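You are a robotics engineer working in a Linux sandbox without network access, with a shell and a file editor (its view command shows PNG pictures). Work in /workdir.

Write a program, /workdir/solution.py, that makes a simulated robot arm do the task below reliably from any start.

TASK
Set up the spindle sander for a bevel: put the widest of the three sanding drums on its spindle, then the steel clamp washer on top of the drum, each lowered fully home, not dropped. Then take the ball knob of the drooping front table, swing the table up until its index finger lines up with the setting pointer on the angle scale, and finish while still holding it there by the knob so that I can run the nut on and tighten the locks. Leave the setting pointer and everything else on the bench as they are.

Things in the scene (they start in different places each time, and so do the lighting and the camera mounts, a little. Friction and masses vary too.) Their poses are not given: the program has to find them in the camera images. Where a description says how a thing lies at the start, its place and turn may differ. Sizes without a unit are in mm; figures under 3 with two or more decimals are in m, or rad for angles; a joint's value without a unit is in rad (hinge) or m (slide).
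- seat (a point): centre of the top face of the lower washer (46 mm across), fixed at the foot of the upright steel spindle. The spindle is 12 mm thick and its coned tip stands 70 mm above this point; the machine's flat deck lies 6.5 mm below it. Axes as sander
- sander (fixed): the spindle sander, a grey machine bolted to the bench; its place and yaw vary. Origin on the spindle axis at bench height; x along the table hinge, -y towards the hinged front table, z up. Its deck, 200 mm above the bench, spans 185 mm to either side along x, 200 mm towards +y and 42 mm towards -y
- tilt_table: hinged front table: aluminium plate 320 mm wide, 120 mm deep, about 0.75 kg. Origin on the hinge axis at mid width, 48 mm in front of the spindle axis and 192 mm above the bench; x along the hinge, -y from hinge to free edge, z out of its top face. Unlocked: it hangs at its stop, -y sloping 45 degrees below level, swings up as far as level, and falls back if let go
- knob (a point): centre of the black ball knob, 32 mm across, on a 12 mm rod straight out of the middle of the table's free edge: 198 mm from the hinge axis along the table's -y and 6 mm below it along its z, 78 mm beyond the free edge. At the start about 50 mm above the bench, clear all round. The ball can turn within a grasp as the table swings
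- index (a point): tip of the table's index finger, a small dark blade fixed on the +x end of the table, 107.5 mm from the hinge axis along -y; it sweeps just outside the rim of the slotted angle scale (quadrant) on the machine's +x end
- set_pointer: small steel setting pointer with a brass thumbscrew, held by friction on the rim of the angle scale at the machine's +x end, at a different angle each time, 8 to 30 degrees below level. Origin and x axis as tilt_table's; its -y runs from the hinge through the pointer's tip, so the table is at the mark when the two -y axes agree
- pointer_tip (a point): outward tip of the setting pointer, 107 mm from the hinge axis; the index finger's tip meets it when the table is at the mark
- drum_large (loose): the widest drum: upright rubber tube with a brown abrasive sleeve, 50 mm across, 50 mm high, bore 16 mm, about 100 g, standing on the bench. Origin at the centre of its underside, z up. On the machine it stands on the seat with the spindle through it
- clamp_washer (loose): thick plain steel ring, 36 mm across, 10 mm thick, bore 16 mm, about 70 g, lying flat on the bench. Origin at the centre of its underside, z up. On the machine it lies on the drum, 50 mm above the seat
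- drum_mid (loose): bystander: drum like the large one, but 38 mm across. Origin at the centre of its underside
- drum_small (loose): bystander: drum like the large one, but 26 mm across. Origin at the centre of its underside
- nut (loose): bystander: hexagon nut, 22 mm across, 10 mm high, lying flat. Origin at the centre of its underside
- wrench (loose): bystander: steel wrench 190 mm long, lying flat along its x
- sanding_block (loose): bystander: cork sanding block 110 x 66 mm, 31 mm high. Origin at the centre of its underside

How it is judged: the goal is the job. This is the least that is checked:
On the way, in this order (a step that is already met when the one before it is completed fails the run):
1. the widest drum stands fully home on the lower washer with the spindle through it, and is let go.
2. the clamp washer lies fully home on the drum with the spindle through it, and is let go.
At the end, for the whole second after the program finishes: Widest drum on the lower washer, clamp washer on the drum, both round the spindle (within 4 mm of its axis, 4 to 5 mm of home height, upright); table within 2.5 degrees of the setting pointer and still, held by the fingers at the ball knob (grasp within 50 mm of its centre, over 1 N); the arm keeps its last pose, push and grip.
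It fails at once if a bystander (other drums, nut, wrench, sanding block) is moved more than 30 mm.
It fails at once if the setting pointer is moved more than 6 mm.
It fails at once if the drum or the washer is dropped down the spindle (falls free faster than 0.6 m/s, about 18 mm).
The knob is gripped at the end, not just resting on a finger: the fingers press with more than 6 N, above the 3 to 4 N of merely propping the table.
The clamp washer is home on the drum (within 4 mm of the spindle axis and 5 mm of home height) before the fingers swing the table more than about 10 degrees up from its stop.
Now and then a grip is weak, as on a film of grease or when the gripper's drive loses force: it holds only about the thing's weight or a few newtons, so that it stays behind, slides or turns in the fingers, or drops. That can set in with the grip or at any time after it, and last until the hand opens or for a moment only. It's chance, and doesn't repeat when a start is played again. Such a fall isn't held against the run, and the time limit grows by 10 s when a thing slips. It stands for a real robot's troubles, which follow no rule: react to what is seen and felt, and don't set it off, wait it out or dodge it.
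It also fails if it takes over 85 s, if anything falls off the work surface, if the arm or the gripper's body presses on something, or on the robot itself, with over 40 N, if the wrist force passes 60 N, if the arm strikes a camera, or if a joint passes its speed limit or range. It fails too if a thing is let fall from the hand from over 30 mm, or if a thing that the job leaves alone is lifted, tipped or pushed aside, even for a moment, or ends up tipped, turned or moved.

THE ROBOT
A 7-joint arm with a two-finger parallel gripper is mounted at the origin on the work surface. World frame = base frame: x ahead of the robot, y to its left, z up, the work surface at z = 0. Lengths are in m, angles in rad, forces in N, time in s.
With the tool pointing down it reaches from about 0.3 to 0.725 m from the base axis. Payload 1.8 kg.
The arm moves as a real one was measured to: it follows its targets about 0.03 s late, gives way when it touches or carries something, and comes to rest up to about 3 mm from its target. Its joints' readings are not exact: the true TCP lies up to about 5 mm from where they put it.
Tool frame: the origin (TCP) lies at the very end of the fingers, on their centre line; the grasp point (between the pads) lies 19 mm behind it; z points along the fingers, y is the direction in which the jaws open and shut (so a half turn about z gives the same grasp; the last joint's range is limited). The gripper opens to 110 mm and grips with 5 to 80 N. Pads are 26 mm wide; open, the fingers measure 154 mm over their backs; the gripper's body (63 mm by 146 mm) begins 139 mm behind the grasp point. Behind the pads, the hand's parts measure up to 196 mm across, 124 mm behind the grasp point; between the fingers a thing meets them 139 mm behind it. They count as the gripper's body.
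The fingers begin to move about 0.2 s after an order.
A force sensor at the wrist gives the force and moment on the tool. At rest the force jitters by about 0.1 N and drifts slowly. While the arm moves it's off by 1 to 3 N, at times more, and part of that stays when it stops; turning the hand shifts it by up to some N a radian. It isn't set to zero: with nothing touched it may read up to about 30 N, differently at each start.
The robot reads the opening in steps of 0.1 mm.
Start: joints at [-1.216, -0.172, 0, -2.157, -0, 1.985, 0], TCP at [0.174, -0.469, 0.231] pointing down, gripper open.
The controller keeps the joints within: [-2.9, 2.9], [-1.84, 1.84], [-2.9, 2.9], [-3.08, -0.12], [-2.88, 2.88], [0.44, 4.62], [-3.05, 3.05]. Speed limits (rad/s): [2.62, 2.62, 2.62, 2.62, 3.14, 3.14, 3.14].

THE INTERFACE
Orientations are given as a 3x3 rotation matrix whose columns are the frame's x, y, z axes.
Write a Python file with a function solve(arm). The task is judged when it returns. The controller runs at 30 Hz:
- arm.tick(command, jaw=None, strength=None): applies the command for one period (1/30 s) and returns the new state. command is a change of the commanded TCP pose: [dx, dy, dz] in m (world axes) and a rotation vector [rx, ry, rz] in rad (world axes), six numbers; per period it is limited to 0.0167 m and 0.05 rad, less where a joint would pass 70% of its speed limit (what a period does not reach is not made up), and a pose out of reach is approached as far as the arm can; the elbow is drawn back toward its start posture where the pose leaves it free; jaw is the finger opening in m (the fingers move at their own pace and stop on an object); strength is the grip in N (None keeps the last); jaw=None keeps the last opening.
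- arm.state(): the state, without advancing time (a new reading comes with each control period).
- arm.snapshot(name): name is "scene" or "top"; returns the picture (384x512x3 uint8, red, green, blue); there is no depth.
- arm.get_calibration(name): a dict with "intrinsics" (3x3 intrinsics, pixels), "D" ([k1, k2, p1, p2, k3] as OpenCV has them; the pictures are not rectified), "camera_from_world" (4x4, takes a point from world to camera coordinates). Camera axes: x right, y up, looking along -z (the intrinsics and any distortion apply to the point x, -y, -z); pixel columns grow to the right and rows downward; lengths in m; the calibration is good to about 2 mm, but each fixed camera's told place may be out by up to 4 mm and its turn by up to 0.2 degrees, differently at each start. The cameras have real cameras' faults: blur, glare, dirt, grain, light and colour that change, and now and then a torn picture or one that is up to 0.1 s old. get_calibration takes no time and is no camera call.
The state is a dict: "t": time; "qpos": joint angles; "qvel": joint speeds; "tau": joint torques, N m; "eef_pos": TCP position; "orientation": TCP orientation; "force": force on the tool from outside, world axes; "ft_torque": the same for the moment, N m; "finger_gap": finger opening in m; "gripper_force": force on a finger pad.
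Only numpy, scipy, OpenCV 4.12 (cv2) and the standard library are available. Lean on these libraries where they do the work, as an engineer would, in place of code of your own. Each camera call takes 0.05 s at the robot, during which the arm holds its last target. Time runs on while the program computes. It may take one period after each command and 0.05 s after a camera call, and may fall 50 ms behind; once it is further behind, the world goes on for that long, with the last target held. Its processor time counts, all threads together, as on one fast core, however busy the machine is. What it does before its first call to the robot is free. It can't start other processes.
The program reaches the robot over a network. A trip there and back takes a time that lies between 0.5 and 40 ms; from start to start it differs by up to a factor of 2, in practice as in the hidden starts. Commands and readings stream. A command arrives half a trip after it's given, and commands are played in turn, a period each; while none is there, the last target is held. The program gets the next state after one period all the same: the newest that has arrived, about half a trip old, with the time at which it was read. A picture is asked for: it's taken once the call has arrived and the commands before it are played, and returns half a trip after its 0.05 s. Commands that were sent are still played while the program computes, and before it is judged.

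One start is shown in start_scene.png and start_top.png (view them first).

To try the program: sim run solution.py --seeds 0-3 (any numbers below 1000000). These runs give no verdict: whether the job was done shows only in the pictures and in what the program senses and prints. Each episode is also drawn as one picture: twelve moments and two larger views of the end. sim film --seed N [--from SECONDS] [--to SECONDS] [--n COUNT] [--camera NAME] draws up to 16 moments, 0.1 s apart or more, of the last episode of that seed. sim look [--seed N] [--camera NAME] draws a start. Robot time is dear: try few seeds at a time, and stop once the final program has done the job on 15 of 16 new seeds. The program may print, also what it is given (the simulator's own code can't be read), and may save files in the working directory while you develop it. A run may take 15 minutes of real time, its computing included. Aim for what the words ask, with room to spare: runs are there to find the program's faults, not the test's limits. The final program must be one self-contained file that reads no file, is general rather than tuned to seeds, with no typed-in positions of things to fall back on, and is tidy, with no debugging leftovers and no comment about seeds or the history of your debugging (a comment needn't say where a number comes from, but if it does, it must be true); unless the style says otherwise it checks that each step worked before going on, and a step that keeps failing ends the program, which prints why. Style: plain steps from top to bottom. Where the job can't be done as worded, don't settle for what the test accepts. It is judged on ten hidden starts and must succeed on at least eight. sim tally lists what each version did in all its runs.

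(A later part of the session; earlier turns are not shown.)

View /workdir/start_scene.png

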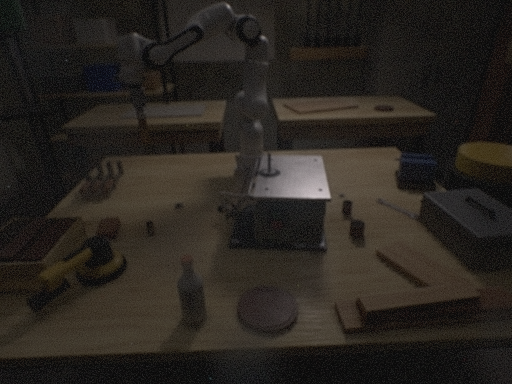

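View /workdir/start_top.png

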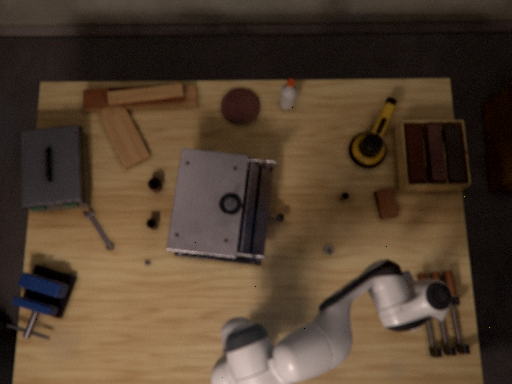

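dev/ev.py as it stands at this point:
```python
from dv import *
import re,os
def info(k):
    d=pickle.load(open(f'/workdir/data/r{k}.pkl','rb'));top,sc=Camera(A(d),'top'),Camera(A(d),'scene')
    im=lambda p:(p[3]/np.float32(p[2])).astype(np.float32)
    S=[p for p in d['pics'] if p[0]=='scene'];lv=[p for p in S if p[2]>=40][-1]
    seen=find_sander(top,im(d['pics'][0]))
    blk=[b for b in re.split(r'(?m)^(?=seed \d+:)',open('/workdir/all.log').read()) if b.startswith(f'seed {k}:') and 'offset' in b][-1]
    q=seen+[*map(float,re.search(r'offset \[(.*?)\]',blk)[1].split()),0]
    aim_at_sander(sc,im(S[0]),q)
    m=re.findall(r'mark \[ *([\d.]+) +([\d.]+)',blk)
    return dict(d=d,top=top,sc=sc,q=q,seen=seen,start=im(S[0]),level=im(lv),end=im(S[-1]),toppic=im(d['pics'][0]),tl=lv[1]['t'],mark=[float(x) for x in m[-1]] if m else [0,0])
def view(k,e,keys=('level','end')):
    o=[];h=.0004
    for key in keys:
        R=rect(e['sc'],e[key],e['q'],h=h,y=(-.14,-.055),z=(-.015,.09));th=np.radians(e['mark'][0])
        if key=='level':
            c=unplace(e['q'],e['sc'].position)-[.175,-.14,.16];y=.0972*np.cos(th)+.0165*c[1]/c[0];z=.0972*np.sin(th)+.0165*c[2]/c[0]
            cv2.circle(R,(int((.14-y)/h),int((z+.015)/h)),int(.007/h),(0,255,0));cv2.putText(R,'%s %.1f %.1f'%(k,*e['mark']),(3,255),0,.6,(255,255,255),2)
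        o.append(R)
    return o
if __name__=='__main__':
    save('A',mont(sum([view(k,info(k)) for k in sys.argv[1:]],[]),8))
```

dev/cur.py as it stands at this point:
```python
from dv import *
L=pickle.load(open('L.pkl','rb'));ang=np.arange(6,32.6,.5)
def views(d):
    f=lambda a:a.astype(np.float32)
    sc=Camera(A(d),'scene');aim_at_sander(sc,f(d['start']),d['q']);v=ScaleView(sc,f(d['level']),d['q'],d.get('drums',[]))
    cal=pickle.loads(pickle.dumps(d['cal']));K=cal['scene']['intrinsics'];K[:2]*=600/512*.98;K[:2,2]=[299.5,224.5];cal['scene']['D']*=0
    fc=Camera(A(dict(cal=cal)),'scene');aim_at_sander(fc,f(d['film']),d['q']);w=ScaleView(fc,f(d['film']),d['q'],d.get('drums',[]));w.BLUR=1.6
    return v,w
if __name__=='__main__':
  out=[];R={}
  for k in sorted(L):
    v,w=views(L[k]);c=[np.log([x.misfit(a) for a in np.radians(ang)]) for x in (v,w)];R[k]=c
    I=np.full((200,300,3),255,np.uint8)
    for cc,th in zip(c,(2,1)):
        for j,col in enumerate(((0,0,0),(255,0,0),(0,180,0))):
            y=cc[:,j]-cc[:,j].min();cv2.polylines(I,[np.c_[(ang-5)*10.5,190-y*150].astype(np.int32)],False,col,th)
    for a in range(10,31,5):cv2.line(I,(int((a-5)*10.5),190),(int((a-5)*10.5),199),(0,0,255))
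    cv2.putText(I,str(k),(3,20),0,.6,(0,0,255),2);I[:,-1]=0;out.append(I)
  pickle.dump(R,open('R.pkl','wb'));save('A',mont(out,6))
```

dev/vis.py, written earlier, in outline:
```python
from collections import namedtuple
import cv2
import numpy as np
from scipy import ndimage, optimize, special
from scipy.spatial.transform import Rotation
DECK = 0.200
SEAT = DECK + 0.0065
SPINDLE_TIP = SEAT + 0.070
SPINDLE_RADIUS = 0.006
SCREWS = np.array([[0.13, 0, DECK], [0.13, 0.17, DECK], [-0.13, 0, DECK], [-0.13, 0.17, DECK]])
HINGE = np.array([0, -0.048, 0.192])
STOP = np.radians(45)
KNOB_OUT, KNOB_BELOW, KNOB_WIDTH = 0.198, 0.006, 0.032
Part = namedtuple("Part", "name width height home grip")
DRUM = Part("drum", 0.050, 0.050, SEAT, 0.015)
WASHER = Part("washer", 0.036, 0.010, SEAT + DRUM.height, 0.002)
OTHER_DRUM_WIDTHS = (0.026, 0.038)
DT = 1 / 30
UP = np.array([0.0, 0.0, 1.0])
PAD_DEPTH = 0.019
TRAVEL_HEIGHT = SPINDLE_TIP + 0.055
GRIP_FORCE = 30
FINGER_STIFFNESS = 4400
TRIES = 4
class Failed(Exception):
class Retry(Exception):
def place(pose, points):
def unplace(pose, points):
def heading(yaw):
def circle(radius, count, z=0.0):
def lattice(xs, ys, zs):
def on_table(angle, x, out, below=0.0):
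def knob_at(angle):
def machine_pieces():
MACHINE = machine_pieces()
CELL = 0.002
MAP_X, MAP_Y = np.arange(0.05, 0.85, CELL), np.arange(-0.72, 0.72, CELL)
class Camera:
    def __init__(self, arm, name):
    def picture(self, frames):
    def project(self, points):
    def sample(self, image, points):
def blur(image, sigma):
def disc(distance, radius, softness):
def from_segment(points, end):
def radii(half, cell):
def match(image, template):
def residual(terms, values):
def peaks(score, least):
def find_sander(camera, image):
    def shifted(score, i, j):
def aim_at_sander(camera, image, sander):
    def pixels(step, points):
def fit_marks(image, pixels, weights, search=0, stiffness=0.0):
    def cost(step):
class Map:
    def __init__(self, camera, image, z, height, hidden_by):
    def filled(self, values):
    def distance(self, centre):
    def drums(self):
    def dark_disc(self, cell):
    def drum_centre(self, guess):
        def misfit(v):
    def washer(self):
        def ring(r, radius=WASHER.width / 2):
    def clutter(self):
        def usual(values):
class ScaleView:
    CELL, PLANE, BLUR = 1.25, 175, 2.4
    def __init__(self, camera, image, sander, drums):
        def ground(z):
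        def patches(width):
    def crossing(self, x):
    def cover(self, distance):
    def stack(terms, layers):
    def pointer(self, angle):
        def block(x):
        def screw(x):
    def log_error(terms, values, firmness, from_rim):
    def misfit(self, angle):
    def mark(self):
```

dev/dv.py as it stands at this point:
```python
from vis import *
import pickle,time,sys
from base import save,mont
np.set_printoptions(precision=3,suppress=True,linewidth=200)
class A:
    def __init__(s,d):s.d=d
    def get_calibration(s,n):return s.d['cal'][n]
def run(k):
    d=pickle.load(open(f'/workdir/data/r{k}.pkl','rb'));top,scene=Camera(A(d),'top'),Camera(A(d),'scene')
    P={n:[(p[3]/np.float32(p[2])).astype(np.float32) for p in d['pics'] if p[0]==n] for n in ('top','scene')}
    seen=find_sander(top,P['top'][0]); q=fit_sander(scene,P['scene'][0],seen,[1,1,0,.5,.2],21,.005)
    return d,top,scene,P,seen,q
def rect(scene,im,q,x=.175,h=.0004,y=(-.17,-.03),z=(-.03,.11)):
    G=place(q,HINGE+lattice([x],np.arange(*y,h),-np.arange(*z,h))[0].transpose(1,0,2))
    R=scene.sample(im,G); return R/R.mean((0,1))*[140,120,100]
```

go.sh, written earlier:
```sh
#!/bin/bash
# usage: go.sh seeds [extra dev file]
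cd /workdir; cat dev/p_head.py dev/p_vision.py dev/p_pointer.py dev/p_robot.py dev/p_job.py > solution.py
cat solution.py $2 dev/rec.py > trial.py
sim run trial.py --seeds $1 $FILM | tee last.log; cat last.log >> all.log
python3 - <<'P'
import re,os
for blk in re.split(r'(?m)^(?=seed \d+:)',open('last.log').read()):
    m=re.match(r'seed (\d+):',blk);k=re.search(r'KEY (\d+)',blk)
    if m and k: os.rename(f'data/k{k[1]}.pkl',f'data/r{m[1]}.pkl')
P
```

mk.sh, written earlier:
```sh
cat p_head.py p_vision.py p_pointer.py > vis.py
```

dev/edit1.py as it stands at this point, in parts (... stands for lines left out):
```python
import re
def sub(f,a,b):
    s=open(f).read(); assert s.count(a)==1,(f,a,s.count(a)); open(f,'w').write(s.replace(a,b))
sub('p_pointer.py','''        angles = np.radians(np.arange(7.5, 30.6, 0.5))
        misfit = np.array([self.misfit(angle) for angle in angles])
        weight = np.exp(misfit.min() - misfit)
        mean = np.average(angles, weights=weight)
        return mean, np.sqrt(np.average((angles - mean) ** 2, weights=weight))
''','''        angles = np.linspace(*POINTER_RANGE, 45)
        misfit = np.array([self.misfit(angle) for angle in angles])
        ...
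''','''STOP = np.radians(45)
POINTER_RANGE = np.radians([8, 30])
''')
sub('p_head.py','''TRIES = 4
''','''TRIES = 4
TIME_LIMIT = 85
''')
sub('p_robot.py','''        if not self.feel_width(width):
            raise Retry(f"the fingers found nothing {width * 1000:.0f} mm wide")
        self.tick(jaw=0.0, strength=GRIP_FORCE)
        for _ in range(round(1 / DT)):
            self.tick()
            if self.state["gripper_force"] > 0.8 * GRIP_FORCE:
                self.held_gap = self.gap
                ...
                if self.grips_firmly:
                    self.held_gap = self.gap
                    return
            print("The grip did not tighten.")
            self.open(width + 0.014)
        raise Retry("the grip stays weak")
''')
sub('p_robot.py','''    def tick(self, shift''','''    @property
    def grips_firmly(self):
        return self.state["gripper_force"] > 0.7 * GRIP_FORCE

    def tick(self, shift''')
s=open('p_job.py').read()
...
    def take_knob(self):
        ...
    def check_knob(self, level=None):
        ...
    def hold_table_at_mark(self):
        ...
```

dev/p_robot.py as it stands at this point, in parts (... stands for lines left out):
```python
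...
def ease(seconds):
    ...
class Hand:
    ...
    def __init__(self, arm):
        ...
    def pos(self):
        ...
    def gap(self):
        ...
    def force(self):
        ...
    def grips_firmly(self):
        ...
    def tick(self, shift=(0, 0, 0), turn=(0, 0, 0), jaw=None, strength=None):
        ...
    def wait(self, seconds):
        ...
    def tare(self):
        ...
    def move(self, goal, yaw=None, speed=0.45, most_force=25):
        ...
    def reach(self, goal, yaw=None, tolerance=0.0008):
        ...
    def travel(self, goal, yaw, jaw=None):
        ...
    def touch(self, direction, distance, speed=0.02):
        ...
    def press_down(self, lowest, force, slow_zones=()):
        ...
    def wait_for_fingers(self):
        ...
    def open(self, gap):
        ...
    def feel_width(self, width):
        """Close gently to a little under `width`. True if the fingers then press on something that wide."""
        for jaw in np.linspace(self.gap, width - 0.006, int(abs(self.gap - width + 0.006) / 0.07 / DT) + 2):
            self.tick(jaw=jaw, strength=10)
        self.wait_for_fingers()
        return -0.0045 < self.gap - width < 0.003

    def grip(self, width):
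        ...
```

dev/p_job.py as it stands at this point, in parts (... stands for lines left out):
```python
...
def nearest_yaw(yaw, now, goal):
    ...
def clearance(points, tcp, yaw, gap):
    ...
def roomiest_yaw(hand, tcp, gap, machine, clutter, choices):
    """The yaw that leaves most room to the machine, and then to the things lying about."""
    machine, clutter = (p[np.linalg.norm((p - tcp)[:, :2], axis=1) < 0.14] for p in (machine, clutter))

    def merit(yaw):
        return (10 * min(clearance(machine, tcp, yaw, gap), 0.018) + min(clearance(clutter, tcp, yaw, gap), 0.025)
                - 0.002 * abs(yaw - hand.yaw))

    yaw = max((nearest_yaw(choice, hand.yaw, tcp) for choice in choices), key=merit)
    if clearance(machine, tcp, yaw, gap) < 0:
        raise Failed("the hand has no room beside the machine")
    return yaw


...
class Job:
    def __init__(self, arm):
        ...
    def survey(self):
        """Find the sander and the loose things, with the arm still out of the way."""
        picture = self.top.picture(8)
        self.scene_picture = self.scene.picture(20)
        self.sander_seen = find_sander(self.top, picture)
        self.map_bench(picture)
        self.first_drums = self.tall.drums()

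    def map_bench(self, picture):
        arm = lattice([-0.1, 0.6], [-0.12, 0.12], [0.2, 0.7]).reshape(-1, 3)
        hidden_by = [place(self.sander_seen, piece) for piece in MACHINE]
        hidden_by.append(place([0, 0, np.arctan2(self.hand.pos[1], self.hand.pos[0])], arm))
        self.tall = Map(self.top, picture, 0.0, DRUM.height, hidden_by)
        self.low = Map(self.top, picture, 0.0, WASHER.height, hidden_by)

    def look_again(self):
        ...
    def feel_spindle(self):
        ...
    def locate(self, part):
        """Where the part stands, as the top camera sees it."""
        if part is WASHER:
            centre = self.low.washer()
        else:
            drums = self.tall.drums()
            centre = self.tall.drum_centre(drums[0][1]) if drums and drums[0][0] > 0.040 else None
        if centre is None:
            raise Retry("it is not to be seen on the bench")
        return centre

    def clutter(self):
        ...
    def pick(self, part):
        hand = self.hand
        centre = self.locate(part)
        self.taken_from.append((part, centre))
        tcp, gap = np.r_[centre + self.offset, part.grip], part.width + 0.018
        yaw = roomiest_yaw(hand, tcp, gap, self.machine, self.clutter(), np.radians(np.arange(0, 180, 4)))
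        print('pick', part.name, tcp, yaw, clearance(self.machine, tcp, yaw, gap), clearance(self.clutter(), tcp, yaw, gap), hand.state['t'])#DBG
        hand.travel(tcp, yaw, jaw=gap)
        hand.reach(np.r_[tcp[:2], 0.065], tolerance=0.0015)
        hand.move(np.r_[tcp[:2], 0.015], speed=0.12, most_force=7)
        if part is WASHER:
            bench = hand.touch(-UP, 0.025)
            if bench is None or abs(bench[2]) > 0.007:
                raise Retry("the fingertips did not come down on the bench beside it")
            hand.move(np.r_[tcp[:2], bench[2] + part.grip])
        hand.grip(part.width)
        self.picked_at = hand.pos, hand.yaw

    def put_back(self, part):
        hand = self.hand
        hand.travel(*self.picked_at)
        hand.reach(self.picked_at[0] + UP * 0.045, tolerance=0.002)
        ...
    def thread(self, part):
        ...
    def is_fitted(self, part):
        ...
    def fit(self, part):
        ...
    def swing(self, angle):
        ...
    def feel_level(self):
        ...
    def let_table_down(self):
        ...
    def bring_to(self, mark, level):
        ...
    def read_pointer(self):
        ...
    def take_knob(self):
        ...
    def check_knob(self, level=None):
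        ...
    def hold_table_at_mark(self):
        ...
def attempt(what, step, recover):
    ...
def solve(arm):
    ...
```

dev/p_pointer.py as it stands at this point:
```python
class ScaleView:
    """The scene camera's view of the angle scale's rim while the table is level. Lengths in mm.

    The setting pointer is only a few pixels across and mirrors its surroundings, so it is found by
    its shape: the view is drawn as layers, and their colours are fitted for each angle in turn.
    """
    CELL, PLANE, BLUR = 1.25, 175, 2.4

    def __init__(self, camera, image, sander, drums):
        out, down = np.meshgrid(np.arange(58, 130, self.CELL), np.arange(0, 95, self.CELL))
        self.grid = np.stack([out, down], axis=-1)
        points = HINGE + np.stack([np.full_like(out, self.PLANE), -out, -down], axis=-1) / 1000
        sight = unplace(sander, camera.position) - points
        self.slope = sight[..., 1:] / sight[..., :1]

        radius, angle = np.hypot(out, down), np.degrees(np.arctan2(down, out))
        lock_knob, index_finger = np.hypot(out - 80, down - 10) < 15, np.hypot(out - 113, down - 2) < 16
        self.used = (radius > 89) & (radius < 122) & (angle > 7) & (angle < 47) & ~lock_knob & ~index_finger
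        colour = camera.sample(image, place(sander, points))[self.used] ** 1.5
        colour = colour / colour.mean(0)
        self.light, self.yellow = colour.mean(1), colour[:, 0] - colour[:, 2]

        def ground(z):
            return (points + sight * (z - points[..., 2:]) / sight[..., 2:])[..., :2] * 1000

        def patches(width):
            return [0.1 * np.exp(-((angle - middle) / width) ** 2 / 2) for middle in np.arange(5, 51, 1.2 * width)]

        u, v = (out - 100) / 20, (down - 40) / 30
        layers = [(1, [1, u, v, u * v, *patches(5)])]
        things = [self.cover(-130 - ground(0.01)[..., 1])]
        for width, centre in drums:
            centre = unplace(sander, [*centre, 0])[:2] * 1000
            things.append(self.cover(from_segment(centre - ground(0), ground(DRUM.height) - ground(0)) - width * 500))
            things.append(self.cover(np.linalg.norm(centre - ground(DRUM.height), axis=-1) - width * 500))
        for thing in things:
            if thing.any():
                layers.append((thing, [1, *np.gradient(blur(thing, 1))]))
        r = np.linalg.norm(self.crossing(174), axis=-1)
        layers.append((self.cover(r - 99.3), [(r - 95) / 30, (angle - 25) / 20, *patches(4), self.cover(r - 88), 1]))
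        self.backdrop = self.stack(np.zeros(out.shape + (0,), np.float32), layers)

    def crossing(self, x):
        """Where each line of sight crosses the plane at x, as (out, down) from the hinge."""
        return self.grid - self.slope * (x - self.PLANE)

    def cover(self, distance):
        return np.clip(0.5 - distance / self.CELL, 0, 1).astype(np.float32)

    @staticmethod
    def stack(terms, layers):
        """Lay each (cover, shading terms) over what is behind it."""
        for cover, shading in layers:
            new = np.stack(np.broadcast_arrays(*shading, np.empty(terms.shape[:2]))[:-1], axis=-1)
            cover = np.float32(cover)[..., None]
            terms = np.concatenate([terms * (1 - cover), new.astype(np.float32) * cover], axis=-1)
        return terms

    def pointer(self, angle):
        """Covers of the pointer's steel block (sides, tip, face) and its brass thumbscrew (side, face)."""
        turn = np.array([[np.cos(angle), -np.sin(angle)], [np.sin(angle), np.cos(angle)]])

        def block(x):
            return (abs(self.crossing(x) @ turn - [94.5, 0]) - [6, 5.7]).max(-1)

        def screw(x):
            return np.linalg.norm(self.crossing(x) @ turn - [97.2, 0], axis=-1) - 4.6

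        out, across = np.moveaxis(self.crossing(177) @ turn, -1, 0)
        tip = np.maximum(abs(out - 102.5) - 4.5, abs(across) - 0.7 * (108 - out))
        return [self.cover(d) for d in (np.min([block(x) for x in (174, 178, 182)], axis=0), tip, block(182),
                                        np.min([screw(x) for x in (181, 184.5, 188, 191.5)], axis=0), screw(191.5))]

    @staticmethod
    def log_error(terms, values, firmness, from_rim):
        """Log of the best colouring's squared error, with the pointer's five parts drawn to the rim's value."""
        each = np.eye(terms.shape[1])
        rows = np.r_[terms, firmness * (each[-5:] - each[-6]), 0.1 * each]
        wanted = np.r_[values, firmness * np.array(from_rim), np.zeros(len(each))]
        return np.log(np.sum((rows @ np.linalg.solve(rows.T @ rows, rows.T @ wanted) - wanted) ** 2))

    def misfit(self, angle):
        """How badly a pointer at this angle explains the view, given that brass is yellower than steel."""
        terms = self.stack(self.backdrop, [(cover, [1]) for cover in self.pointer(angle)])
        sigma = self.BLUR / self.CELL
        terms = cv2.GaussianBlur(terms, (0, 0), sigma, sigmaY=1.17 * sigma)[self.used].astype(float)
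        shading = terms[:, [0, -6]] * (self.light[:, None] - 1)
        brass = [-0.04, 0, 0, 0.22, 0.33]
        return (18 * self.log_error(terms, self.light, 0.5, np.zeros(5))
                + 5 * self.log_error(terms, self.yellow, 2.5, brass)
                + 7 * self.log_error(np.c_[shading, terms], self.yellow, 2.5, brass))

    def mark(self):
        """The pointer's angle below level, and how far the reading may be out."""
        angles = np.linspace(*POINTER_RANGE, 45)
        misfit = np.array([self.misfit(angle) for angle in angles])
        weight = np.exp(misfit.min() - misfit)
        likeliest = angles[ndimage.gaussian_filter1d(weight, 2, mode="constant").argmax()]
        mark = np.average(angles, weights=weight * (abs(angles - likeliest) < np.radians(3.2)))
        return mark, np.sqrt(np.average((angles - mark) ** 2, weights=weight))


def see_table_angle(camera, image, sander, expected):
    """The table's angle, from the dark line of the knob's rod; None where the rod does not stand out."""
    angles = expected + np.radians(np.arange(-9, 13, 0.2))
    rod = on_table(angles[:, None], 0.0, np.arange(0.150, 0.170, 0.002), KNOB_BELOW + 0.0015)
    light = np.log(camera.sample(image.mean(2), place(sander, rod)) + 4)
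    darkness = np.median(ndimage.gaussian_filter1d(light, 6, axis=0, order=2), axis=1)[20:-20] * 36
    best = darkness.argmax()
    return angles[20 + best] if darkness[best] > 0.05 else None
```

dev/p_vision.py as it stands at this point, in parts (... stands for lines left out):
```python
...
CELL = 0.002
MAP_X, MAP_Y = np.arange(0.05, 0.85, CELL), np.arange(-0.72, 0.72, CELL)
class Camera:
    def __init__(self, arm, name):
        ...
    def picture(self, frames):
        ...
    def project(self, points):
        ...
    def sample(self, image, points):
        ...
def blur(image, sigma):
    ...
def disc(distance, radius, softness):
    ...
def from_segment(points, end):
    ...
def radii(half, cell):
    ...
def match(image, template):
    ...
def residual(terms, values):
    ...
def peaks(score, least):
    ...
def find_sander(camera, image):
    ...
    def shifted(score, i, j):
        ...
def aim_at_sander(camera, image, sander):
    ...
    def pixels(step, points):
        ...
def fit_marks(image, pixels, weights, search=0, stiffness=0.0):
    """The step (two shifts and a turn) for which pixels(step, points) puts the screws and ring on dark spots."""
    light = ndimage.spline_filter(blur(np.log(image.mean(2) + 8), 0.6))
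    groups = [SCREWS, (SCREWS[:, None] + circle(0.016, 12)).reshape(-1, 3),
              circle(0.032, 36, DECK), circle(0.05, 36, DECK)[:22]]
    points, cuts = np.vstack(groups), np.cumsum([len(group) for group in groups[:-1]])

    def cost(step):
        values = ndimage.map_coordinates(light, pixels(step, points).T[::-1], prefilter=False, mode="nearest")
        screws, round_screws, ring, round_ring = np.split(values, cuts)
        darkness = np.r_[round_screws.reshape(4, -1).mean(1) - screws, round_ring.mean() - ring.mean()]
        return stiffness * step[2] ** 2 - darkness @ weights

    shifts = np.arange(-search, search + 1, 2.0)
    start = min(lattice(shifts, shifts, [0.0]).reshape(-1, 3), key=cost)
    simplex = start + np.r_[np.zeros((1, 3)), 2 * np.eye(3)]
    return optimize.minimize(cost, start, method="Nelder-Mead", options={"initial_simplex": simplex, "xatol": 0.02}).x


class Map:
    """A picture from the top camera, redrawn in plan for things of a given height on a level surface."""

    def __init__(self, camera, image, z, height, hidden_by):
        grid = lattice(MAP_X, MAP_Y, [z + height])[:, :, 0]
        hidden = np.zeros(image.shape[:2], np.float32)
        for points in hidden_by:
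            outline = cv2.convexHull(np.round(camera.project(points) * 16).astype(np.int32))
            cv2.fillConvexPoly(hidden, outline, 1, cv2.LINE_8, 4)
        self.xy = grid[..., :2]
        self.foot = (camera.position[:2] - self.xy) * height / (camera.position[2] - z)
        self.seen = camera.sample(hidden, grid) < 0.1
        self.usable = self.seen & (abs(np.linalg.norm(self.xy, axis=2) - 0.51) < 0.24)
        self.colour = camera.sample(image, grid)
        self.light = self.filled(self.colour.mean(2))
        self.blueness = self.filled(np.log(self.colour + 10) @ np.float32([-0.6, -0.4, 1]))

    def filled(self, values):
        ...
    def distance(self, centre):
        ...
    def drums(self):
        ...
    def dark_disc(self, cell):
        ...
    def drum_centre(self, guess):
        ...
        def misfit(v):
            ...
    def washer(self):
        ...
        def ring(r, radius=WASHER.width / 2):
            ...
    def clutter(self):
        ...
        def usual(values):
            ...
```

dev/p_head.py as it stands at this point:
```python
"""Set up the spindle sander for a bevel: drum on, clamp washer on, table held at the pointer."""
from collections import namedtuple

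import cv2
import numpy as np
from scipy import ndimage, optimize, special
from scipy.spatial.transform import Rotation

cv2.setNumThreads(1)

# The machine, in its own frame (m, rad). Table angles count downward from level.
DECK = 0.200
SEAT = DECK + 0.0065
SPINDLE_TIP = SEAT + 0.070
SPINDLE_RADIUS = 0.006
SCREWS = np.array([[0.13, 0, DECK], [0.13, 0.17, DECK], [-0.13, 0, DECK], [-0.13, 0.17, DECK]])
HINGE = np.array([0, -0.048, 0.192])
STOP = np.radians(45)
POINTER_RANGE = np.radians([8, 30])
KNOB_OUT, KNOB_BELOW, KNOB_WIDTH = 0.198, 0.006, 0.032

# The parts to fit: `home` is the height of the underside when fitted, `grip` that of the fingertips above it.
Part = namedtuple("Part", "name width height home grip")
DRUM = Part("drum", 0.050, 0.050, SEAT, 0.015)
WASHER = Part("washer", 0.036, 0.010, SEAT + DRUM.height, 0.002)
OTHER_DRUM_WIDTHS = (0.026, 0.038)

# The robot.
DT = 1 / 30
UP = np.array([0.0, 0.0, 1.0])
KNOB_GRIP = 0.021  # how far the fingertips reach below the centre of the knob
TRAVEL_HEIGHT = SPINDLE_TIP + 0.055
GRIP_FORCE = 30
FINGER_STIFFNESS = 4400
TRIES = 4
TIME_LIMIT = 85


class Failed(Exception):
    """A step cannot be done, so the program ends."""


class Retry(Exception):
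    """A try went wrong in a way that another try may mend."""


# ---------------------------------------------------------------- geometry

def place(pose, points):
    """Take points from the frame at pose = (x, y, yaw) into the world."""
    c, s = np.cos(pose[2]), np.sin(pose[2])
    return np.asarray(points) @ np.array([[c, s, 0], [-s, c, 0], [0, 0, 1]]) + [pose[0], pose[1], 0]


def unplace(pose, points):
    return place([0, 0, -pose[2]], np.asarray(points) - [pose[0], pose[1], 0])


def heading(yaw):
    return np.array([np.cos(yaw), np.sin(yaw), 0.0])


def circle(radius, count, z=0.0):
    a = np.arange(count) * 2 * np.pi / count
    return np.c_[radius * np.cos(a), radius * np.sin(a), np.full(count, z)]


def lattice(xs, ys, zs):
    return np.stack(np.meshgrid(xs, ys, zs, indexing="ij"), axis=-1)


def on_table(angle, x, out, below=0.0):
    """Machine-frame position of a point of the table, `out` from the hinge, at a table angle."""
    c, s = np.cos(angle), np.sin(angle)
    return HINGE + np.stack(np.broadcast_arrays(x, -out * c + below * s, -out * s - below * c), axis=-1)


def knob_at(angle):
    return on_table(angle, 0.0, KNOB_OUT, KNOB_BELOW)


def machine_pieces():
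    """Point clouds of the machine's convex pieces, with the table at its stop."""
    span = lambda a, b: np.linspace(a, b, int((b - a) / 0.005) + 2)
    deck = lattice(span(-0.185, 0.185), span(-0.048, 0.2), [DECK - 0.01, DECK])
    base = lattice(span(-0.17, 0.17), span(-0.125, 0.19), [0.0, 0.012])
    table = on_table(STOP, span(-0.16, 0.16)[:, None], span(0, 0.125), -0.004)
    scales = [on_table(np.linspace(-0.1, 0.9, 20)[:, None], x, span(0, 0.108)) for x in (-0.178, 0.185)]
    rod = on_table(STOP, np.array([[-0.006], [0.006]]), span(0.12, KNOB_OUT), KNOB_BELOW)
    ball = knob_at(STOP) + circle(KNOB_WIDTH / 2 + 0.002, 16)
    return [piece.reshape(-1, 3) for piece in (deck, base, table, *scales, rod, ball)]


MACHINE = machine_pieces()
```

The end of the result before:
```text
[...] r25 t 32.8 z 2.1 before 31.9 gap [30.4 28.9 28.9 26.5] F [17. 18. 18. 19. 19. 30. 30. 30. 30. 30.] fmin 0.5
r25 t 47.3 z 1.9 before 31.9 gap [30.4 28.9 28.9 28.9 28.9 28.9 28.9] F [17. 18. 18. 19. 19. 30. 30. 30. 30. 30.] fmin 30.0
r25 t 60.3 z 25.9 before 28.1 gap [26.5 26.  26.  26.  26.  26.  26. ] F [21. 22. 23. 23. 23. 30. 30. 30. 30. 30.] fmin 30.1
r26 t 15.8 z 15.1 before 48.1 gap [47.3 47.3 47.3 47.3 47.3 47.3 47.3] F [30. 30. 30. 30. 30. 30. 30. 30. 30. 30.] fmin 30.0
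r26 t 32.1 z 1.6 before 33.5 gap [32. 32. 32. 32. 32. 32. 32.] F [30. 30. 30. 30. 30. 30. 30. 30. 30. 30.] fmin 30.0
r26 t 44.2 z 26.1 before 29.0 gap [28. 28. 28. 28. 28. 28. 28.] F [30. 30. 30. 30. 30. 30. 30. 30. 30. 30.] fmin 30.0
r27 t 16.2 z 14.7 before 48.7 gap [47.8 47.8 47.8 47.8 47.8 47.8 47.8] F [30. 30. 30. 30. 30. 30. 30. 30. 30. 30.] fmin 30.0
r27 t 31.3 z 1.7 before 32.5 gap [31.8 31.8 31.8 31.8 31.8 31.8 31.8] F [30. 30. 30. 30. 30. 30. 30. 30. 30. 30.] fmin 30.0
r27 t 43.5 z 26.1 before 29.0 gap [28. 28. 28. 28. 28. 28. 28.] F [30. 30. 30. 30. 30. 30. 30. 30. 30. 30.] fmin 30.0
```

```bash
cd /workdir/dev; cat > edit2.py <<'E'
exec(open('edit1.py').read().split("sub('p_pointer")[0])
sub('p_robot.py','''        for jaw in np.linspace(self.gap, width - 0.006, int(abs(self.gap - width + 0.006) / 0.07 / DT) + 2):
            self.tick(jaw=jaw, strength=10)
        self.wait_for_fingers()
        return -0.0045 < self.gap - width < 0.003
''','''        for jaw in [*np.arange(self.gap, width - 0.009, -0.07 * DT), width - 0.009]:
            self.tick(jaw=jaw, strength=10)
        self.wait_for_fingers()
        return -0.0065 < self.gap - width < 0.003
''')
sub('p_job.py','''        self.picked_at = hand.pos, hand.yaw
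''','''        self.picked_at = hand.pos, hand.yaw
        hand.move(hand.pos + UP * 0.012, speed=0.04)
        if not hand.grips_firmly:
            hand.move(self.picked_at[0], speed=0.04)
            raise Retry("the grip is too weak to carry it")
''')
E
python3 edit2.py; sh mk.sh; cat > t30.py <<'E'
from ev import *
out=[]
for k in sys.argv[1:]:
    e=info(k);sc=e['sc'];P=[p for p in e['d']['pics'] if p[0]=='scene' and p[2]>=40]
    im=np.mean([p[3]/np.float32(p[2]) for p in P],0).astype(np.float32)
    v=ScaleView(sc,im,e['q'],[]);ang=np.arange(8,30.1,1.);m=np.array([v.misfit(a) for a in np.radians(ang)]);print(k,len(P),(m-m.min()).round(1))
    h=.00022
    for key,I in (('s',e['start']),('l',im),('chroma',im),('e',e['end'])):
        R=rect(sc,I,e['q'],h=h,y=(-.13,-.06),z=(-.005,.075))
        if key=='chroma':R=np.repeat((100+6*blur(R[...,0]-R[...,2]-.33*R.mean(2),4))[...,None],3,2)
        c=unplace(e['q'],sc.position)-[.175,-.14,.16]
        for a in range(10,31,5):
            th=np.radians(a);y=.0972*np.cos(th)+.0165*c[1]/c[0];z=.0972*np.sin(th)+.0165*c[2]/c[0];cv2.circle(R,(int((.13-y)/h),int((z+.005)/h)),2,(0,255,0),-1)
        out.append(R)
save('A',mont(out,4))
E
OMP_NUM_THREADS=1 python3 t30.py 21 25
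```

View /tmp/A.png

```text
21 4 [8.5 9.3 9.2 8.4 6.7 5.4 4.4 3.9 3.7 3.6 3.9 4.4 4.7 4.8 4.9 4.8 4.4 3.5 2.2 1.4 0.9 0.2 0. ]
25 1 [21.7 21.7 21.8 22.2 22.3 21.  18.4 14.3  9.1  3.4  0.   2.3  8.2 13.2 16.9 19.8 22.8 25.7 27.  26.8 25.6 24.5 24.2]
```

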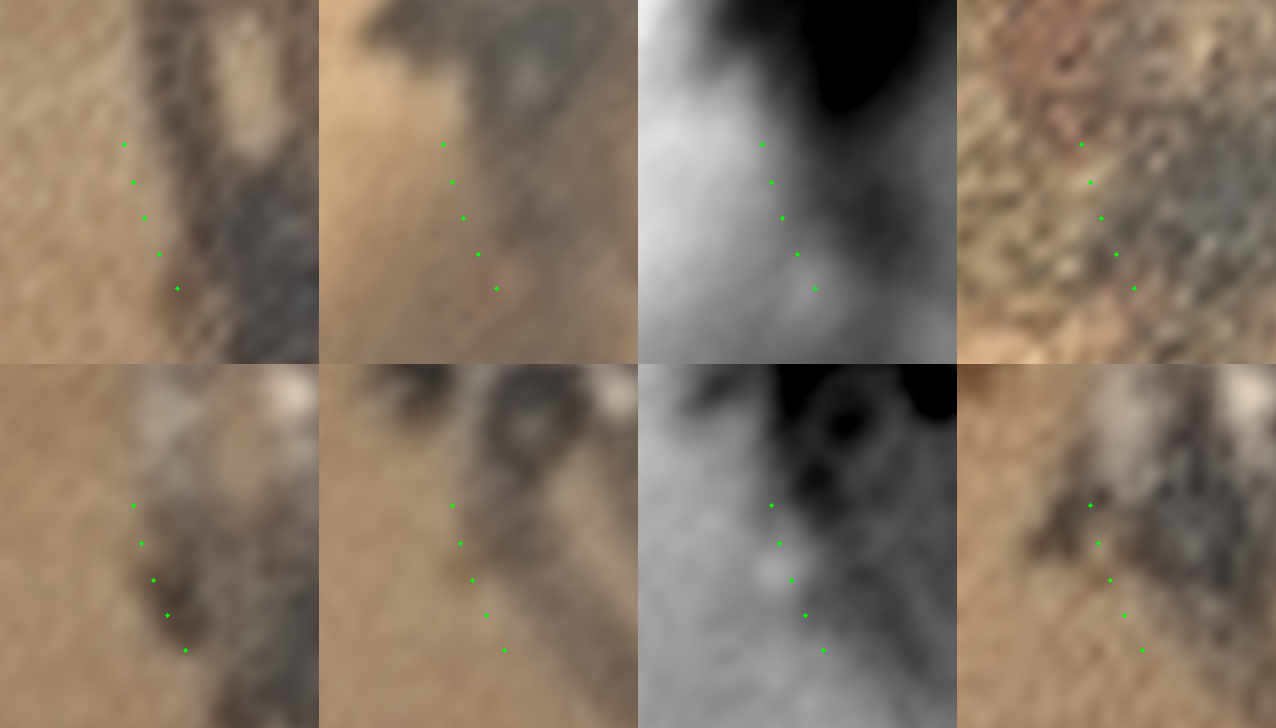

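```bash
cd /workdir/dev; cat > t31.py <<'E'
from cur import *
import vis
np.set_printoptions(precision=1,linewidth=250)
ang=np.linspace(8,30,45)
def est(m):
    w=np.exp(m.min()-m);l=ang[ndimage.gaussian_filter1d(w,2,mode='constant').argmax()];mu=np.average(ang,weights=w*(abs(ang-l)<3.2));return mu,np.sqrt(np.average((ang-mu)**2,weights=w))
for k in sorted(L):
    v,w=views(L[k]);o='%3d'%k
    M=[]
    for b in (1.8,2.4,3.2,4.2):
        v.BLUR=b;m=np.array([v.misfit(a) for a in np.radians(ang)]);M.append(m)
    for m in M:o+='  | %.1f %.1f (%4.1f)'%(*est(m),m.min()-np.min(M))
    print(o,' all %.1f %.1f'%est(-special.logsumexp(-np.array(M),0)),' film %.1f %.1f'%est(np.array([w.misfit(a) for a in np.radians(ang)])))
E
OMP_NUM_THREADS=1 python3 t31.py
```

```text
  0  | 27.6 0.5 ( 2.3)  | 27.8 0.5 ( 0.0)  | 28.1 0.5 ( 0.3)  | 28.4 0.5 ( 3.8)  all 27.9 0.6  film 27.4 0.6
  1  | 12.2 0.3 ( 3.3)  | 12.2 0.3 ( 0.0)  | 12.1 0.4 ( 1.9)  | 11.9 0.6 ( 8.8)  all 12.2 0.3  film 12.0 0.3
  3  | 13.5 3.2 ( 4.8)  | 18.0 1.6 ( 1.1)  | 18.0 1.0 ( 0.0)  | 18.2 1.1 ( 2.4)  all 18.0 1.2  film 19.3 0.9
  4  | 15.8 0.3 ( 2.8)  | 15.8 0.4 ( 0.0)  | 15.7 0.5 ( 2.9)  | 15.7 0.6 ( 9.6)  all 15.8 0.4  film 16.0 0.2
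  5  | 16.5 0.6 ( 3.3)  | 16.8 0.5 ( 0.2)  | 17.2 0.5 ( 0.0)  | 17.5 0.5 ( 2.9)  all 17.0 0.5  film 16.6 0.5
  6  | 21.8 0.5 ( 2.9)  | 21.8 0.5 ( 0.0)  | 21.6 0.6 ( 1.2)  | 21.6 0.7 ( 6.8)  all 21.8 0.5  film 21.6 0.4
  7  | 27.3 0.4 ( 2.7)  | 27.4 0.4 ( 0.6)  | 27.5 0.5 ( 0.0)  | 27.8 0.5 ( 3.0)  all 27.5 0.5  film 27.9 0.3
  8  | 15.8 0.5 (17.9)  | 15.8 0.4 ( 7.0)  | 15.8 0.4 ( 0.0)  | 15.6 0.6 ( 6.7)  all 15.8 0.4  film 17.2 0.9
  9  | 28.7 0.9 ( 1.5)  | 28.7 0.8 ( 0.0)  | 28.8 0.7 ( 0.7)  | 29.1 0.7 ( 3.8)  all 28.8 0.8  film 28.4 0.5
 10  | 11.5 0.2 ( 5.1)  | 11.5 0.2 ( 0.0)  | 11.4 0.3 ( 1.6)  | 11.2 0.3 (10.9)  all 11.5 0.2  film 11.5 0.3
 11  | 28.5 0.1 (10.8)  | 28.5 0.0 ( 0.0)  | 28.5 0.0 ( 2.7)  | 28.5 0.2 (17.1)  all 28.5 0.0  film 28.0 0.1
 12  | 12.7 0.3 ( 6.3)  | 12.7 0.3 ( 0.8)  | 12.7 0.4 ( 0.0)  | 12.8 0.5 ( 4.8)  all 12.7 0.4  film 8.3 3.1
 13  | 27.9 0.6 ( 3.9)  | 27.9 0.6 ( 1.1)  | 28.0 0.6 ( 0.0)  | 28.4 0.6 ( 1.8)  all 28.0 0.6  film 29.2 0.3
 14  | 19.0 0.4 (17.6)  | 19.0 0.3 ( 7.8)  | 19.0 0.3 ( 0.0)  | 19.3 0.5 ( 5.2)  all 19.0 0.3  film 19.4 0.4
 15  | 19.8 0.4 (17.1)  | 19.9 0.3 ( 7.5)  | 20.1 0.3 ( 0.0)  | 20.5 0.4 ( 3.7)  all 20.1 0.3  film 19.4 0.3
 16  | 24.2 0.4 ( 8.2)  | 24.2 0.3 ( 0.0)  | 24.1 0.4 ( 0.2)  | 24.0 0.6 ( 8.7)  all 24.1 0.4  film 24.4 0.3
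 17  | 25.3 1.2 ( 2.8)  | 25.9 1.1 ( 0.0)  | 26.3 0.8 ( 1.1)  | 26.6 0.7 ( 6.0)  all 25.9 1.1  film 25.8 0.9
 18  | 13.2 0.3 ( 3.1)  | 13.2 0.3 ( 0.0)  | 13.0 0.3 ( 1.4)  | 12.8 0.4 ( 7.4)  all 13.1 0.3  film 13.4 0.2
 19  | 23.7 0.3 (11.1)  | 23.7 0.3 ( 1.3)  | 23.7 0.3 ( 0.0)  | 23.8 0.3 ( 8.7)  all 23.7 0.3  film 23.3 0.4
 20  | 9.4 0.3 ( 5.5)  | 9.4 0.3 ( 0.0)  | 9.0 0.5 ( 2.7)  | 8.6 0.5 (10.3)  all 9.3 0.4  film 10.8 0.7
 21  | 28.2 3.8 ( 6.5)  | 28.4 3.6 ( 3.8)  | 28.7 2.9 ( 1.1)  | 28.9 2.4 ( 0.0)  all 28.8 2.6  film 29.8 0.3
 22  | 30.0 0.1 ( 6.6)  | 30.0 0.1 ( 2.3)  | 30.0 0.1 ( 0.0)  | 29.9 0.2 ( 3.7)  all 30.0 0.1  film 30.0 0.1
 23  | 29.2 0.5 ( 3.2)  | 29.2 0.5 ( 0.3)  | 29.1 0.6 ( 0.0)  | 29.0 0.7 ( 3.5)  all 29.1 0.6  film 29.3 0.6
 24  | 19.5 0.6 ( 2.4)  | 19.7 0.7 ( 0.0)  | 20.0 0.7 ( 0.2)  | 20.6 0.7 ( 4.2)  all 19.8 0.7  film 21.4 0.5
 25  | 18.5 0.4 ( 8.7)  | 18.4 0.4 ( 4.8)  | 18.2 0.4 ( 1.6)  | 17.9 0.5 ( 0.0)  all 18.0 0.5  film 18.6 1.4
 26  | 20.8 0.5 ( 4.5)  | 21.0 0.5 ( 0.0)  | 21.3 0.5 ( 0.1)  | 21.6 0.7 ( 5.4)  all 21.2 0.5  film 19.9 0.4
 27  | 24.5 0.4 ( 5.8)  | 24.7 0.4 ( 1.3)  | 24.6 0.5 ( 0.0)  | 24.4 0.7 ( 3.9)  all 24.6 0.5  film 25.5 1.0
```

```bash
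cd /workdir/dev; sed -i 's/CELL, PLANE, BLUR = 1.25, 175, 2.4/CELL, PLANE, BLUR = 1.25, 175, 2.9/' p_pointer.py
cat > f_base.py <<'E'

# dev: let a carried part fall at a set distance from the spindle, once per listed part
_tick=Hand.tick;_thread=Job.thread;_look=Job.look_again
def thread(self,part):
    h=self.hand
    if part.name in FAULT: h.fault=(self.sander[:2],part.name)
    return _thread(self,part)
def tick(self,shift=(0,0,0),turn=(0,0,0),jaw=None,strength=None):
    f=getattr(self,'fault',None)
    if f and self.held_gap and np.linalg.norm(self.pos[:2]-f[0])<FAULT[f[1]]+0.07:
        FAULT.pop(f[1]);self.fault=None;self.n=6;jaw=self.gap+0.010;print('FAULT',self.state['t'])
    elif getattr(self,'n',0):
        self.n-=1
        if not self.n: jaw=0.0
    return _tick(self,shift,turn,jaw,strength)
Hand.tick=tick;Job.thread=thread
E
(echo "FAULT={'washer':0.16};TRIES=2"; cat f_base.py) > f_w.py; (echo "FAULT={'drum':0.17};TRIES=2"; cat f_base.py) > f_d.py
./go.sh 25 dev/f_w.py | grep -v -e KEY -e printed;  ./go.sh 24 dev/f_d.py | grep -v -e KEY -e printed
```

```text
seed 25: ran (41.16 s, 1.02 s of it while the program computed)
  peaks (forces smoothed over 0.04 s; joint_speed as a share of its limit): {'wrist_N': 4.98, 'joint_speed': 0.69}
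    offset [ 0.0070467  -0.00298743]
    pick drum [ 0.45242464 -0.44600232  0.015     ] 0.6283185307179586 0.1632465745118733 0.02717230933007781 10.625
    press True [ 1.9  1.2 -0.4] [-0.6  0.5  5.9] 24.45
    pick washer [0.54053789 0.43968788 0.002     ] -0.7679448708775047 0.1021730699296077 0.024988393814419363 26.35
    FAULT 35.8667
    fitting the washer: it slipped out of the fingers
    fitting the washer: it is not to be seen on the bench
    Stopped: fitting the washer kept failing.
seed 25 drawn, picture: /workdir/pics/film_59_25.png
1 run
seed 24: ran (29.26 s, 1.1 s of it while the program computed)
  peaks (forces smoothed over 0.04 s; joint_speed as a share of its limit): {'wrist_N': 4.97, 'joint_speed': 0.44}
    offset [ 0.00597287 -0.00977966]
    pick drum [0.46499165 0.4333892  0.015     ] 1.2566370614359172 0.1891543408805902 0.022042477497117338 13.6167
    FAULT 23.1667
    fitting the drum: it slipped out of the fingers
    fitting the drum: it is not to be seen on the bench
    Stopped: fitting the drum kept failing.
seed 24 drawn, picture: /workdir/pics/film_60_24.png
1 run
```

```bash
cd /workdir/dev; cp ../data/r25.pkl ../data/drop25.pkl; cp ../data/r24.pkl ../data/drop24.pkl; sh mk.sh; cat > t32.py <<'E'
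from dv import *
out=[]
for k in sys.argv[1:]:
    d=pickle.load(open(f'/workdir/data/{k}.pkl','rb'));P=[(p[3]/np.float32(p[2])).astype(np.float32) for p in d['pics'] if p[0]=='top']
    for I in (P[0],P[-1]):out.append(cv2.resize(I[90:300,60:450],None,fx=2,fy=2,interpolation=cv2.INTER_CUBIC))
save('A',mont(out,2))
E
python3 t32.py drop25 drop24
```

View /tmp/A.png

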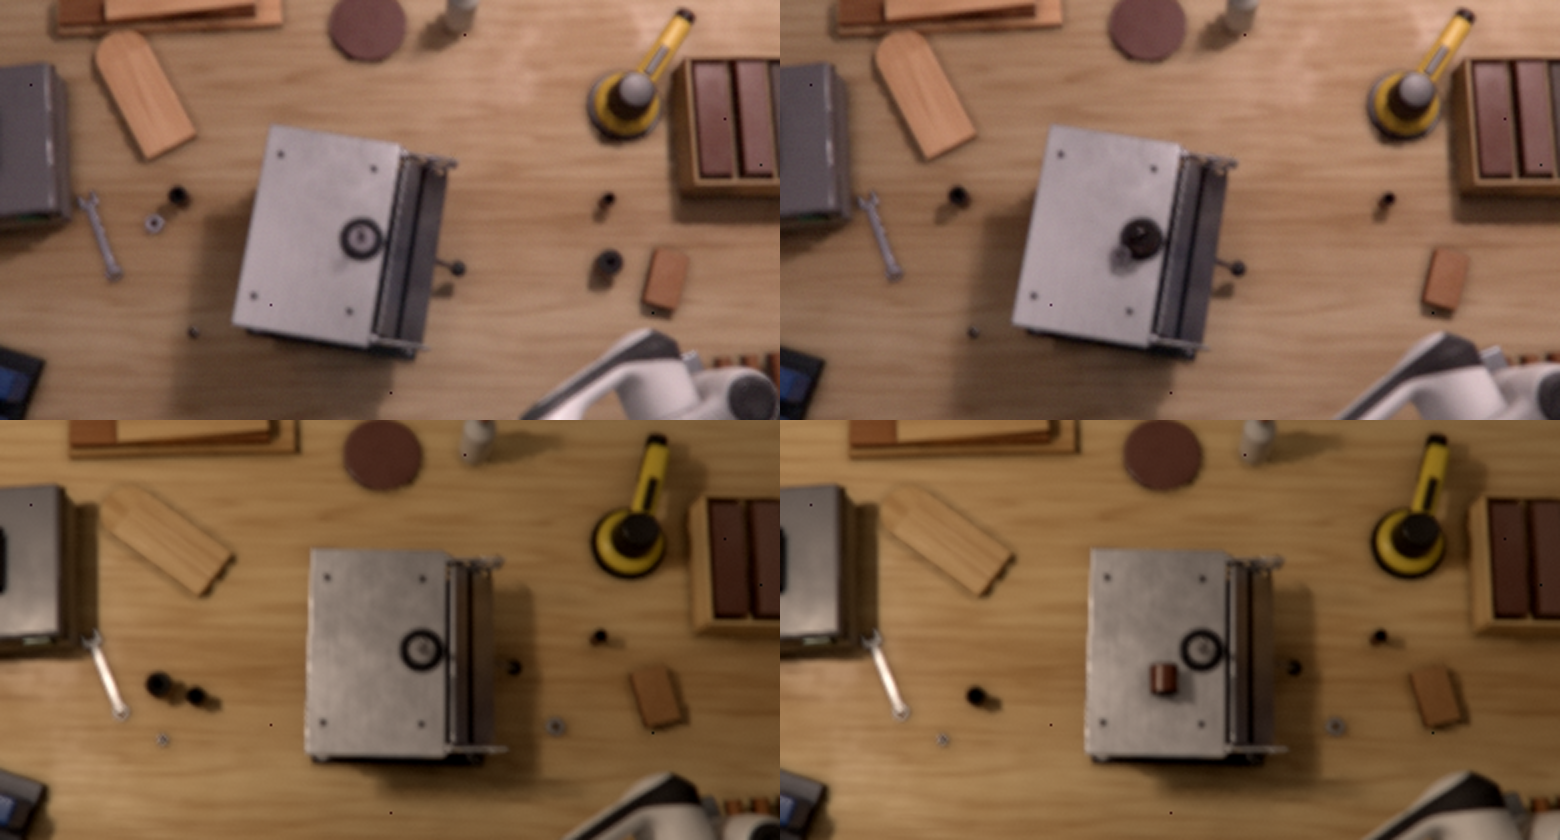

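```bash
cd /workdir/dev; cat > t33.py <<'E'
from dv import *
out=[]
for k in sys.argv[1:]:
    d=pickle.load(open(f'/workdir/data/{k}.pkl','rb'));P=[(p[3]/np.float32(p[2])).astype(np.float32) for p in d['pics'] if p[0]=='top']
    top=Camera(A(d),'top');q=find_sander(top,P[0])
    grid=place(q,lattice(np.arange(-.185,.185,CELL),np.arange(-.042,.2,CELL),[DECK+.01])[:,:,0])
    a,b=[top.sample(I,grid) for I in (P[0],P[-1])]
    ch=np.log(b.mean(2)+10)-np.log(a.mean(2)+10)
    r=radii(14,CELL);sc=match(ch,-(disc(r,.018,.0025)-disc(r,.008,.0025)))
    far=np.linalg.norm(grid[...,:2]-q[:2],axis=2)>.04
    print(k,[(c,sc[tuple(c)].round(2)) for c in peaks(sc*far,.2)][:4])
    for I in (b,128+ch[...,None]*[150,150,150],(sc*255).clip(0)[...,None]*[1,1,1]):out.append(cv2.resize(np.float32(I),None,fx=4,fy=4,interpolation=cv2.INTER_CUBIC))
save('A',mont(out,3))
E
python3 t33.py drop25
```

View /tmp/A.png

```text
drop25 [(array([69, 40]), np.float32(0.46)), (array([184,   7]), np.float32(0.29)), (array([18, 25]), np.float32(0.26)), (array([79, 89]), np.float32(0.25))]
```

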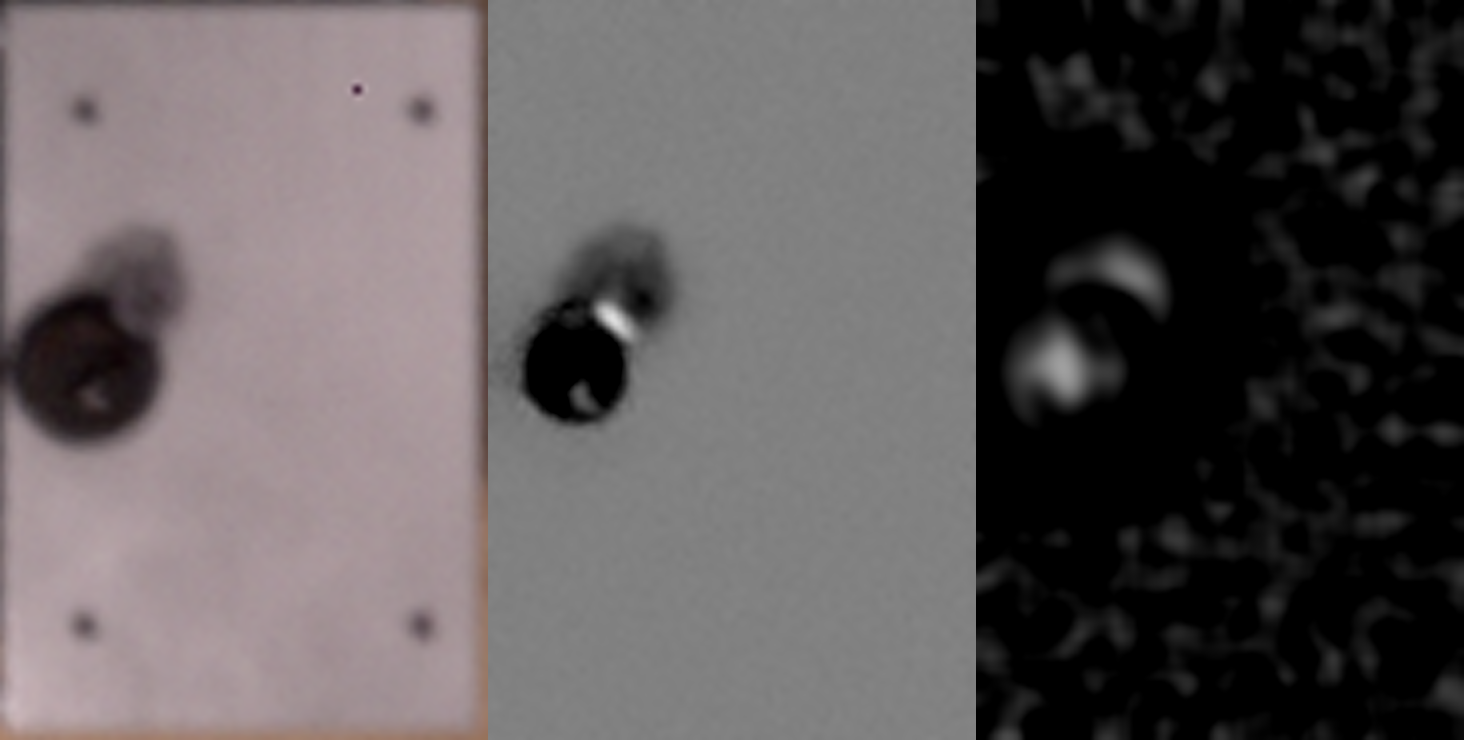

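```bash
cd /workdir/dev; cat > edit3.py <<'E'
exec(open('edit1.py').read().split("sub('p_pointer")[0])
sub('p_vision.py','''class Map:
''','''def find_on_deck(camera, before, after, sander, part):
    """Centre of a part that has come to lie on the deck between two pictures; None if there is none."""
    plan = lattice(np.arange(-0.185, 0.185, CELL), np.arange(-0.042, 0.2, CELL), [DECK + part.height])[:, :, 0]
    grid, from_spindle = place(sander, plan), np.linalg.norm(plan[..., :2], axis=2)
    change = np.log(camera.sample(after.mean(2), grid) + 10) - np.log(camera.sample(before.mean(2), grid) + 10)
    # Shadows change the picture too, but they have soft edges.
    edges = ndimage.gaussian_gradient_magnitude(change, 1).clip(0, 0.05) * (from_spindle > 0.033)
    outline = disc(radii(16, CELL), part.width / 2 + 0.003, CELL)
    score = cv2.filter2D(edges, -1, outline / outline.sum()) * (from_spindle > 0.024 + part.width / 2)
    best = np.unravel_index(score.argmax(), score.shape)
    return grid[best][:2] if score[best] > 0.012 else None


class Map:
''')
sub('p_vision.py','''    """A picture from the top camera, redrawn in plan for things of a given height on a level surface."""

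    def __init__(self, camera, image, z, height, hidden_by):
        grid = lattice(MAP_X, MAP_Y, [z + height])[:, :, 0]''','''    """A picture from the top camera, redrawn in plan for things of a given height on the bench."""

    def __init__(self, camera, image, height, hidden_by):
        grid = lattice(MAP_X, MAP_Y, [height])[:, :, 0]''')
sub('p_vision.py','(camera.position[2] - z)','camera.position[2]')
sub('p_job.py','''        picture = self.top.picture(8)
        self.scene_picture = self.scene.picture(20)
        self.sander_seen = find_sander(self.top, picture)
        self.map_bench(picture)
''','''        self.first_picture = self.top.picture(8)
        self.scene_picture = self.scene.picture(20)
        self.sander_seen = find_sander(self.top, self.first_picture)
        self.map_bench(self.first_picture)
''')
sub('p_job.py','''        self.tall = Map(self.top, picture, 0.0, DRUM.height, hidden_by)
        self.low = Map(self.top, picture, 0.0, WASHER.height, hidden_by)
''','''        self.picture = picture
        self.tall = Map(self.top, picture, DRUM.height, hidden_by)
        self.low = Map(self.top, picture, WASHER.height, hidden_by)
''')
sub('p_job.py','''        """Where the part stands, as the top camera sees it."""''','''        """Where the top camera sees the part, and the height of what it stands on: the bench, or the deck after a fall."""''')
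sub('p_job.py','''        if centre is None:
            raise Retry("it is not to be seen on the bench")
        return centre
''','''        if centre is not None:
            return centre, 0.0
        centre = find_on_deck(self.top, self.first_picture, self.picture, self.sander_seen, part)
        if centre is not None:
            return centre, DECK
        raise Retry("it is not to be seen standing on the bench or the deck")
''')
sub('p_job.py','centre = self.locate(part)','centre, floor = self.locate(part)')
sub('p_job.py','np.r_[centre + self.offset, part.grip], part.width','np.r_[centre + self.offset, floor + part.grip], part.width')
sub('p_job.py','''        hand.reach(np.r_[tcp[:2], 0.065], tolerance=0.0015)
        hand.move(np.r_[tcp[:2], 0.015], speed=0.12, most_force=7)
        if part is WASHER:
            bench = hand.touch(-UP, 0.025)
            if bench is None or abs(bench[2]) > 0.007:
                raise Retry("the fingertips did not come down on the bench beside it")
            hand.move(np.r_[tcp[:2], bench[2] + part.grip])
''','''        hand.reach(np.r_[tcp[:2], floor + 0.065], tolerance=0.0015)
        hand.move(np.r_[tcp[:2], floor + 0.015], speed=0.12, most_force=7)
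        if part is WASHER:
            touched = hand.touch(-UP, 0.025)
            if touched is None or abs(touched[2] - floor) > 0.007:
                raise Retry("the fingertips did not come down beside it")
            hand.move(np.r_[tcp[:2], touched[2] + part.grip])
''')
sub('p_head.py','''    return [piece.reshape(-1, 3) for piece in (deck, base, table, *scales, rod, ball)]''','''    fitted_drum = circle(DRUM.width / 2, 32, SEAT + DRUM.height)
    return [piece.reshape(-1, 3) for piece in (deck, base, table, *scales, rod, ball, fitted_drum)]''')
sub('p_job.py','''    if clearance(machine, tcp, yaw, gap) < 0:''','''    if clearance(machine, tcp, yaw, gap) < 0:''')
E
python3 edit3.py; sh mk.sh; cat > t34.py <<'E'
from dv import *
for k,part in (('drop25',WASHER),('drop24',DRUM),('r23',WASHER)):
    d=pickle.load(open(f'/workdir/data/{k}.pkl','rb'));P=[(p[3]/np.float32(p[2])).astype(np.float32) for p in d['pics'] if p[0]=='top']
    top=Camera(A(d),'top');q=find_sander(top,P[0]);c=find_on_deck(top,P[0],P[-1],q,part)
    print(k,c is not None and (unplace(q,[*c,0])[:2]+[.185,.042])/CELL*4)
E
python3 t34.py
```

```text
drop25 [292. 156.]
drop24 [224. 212.]
r23 [280. 144.]
```

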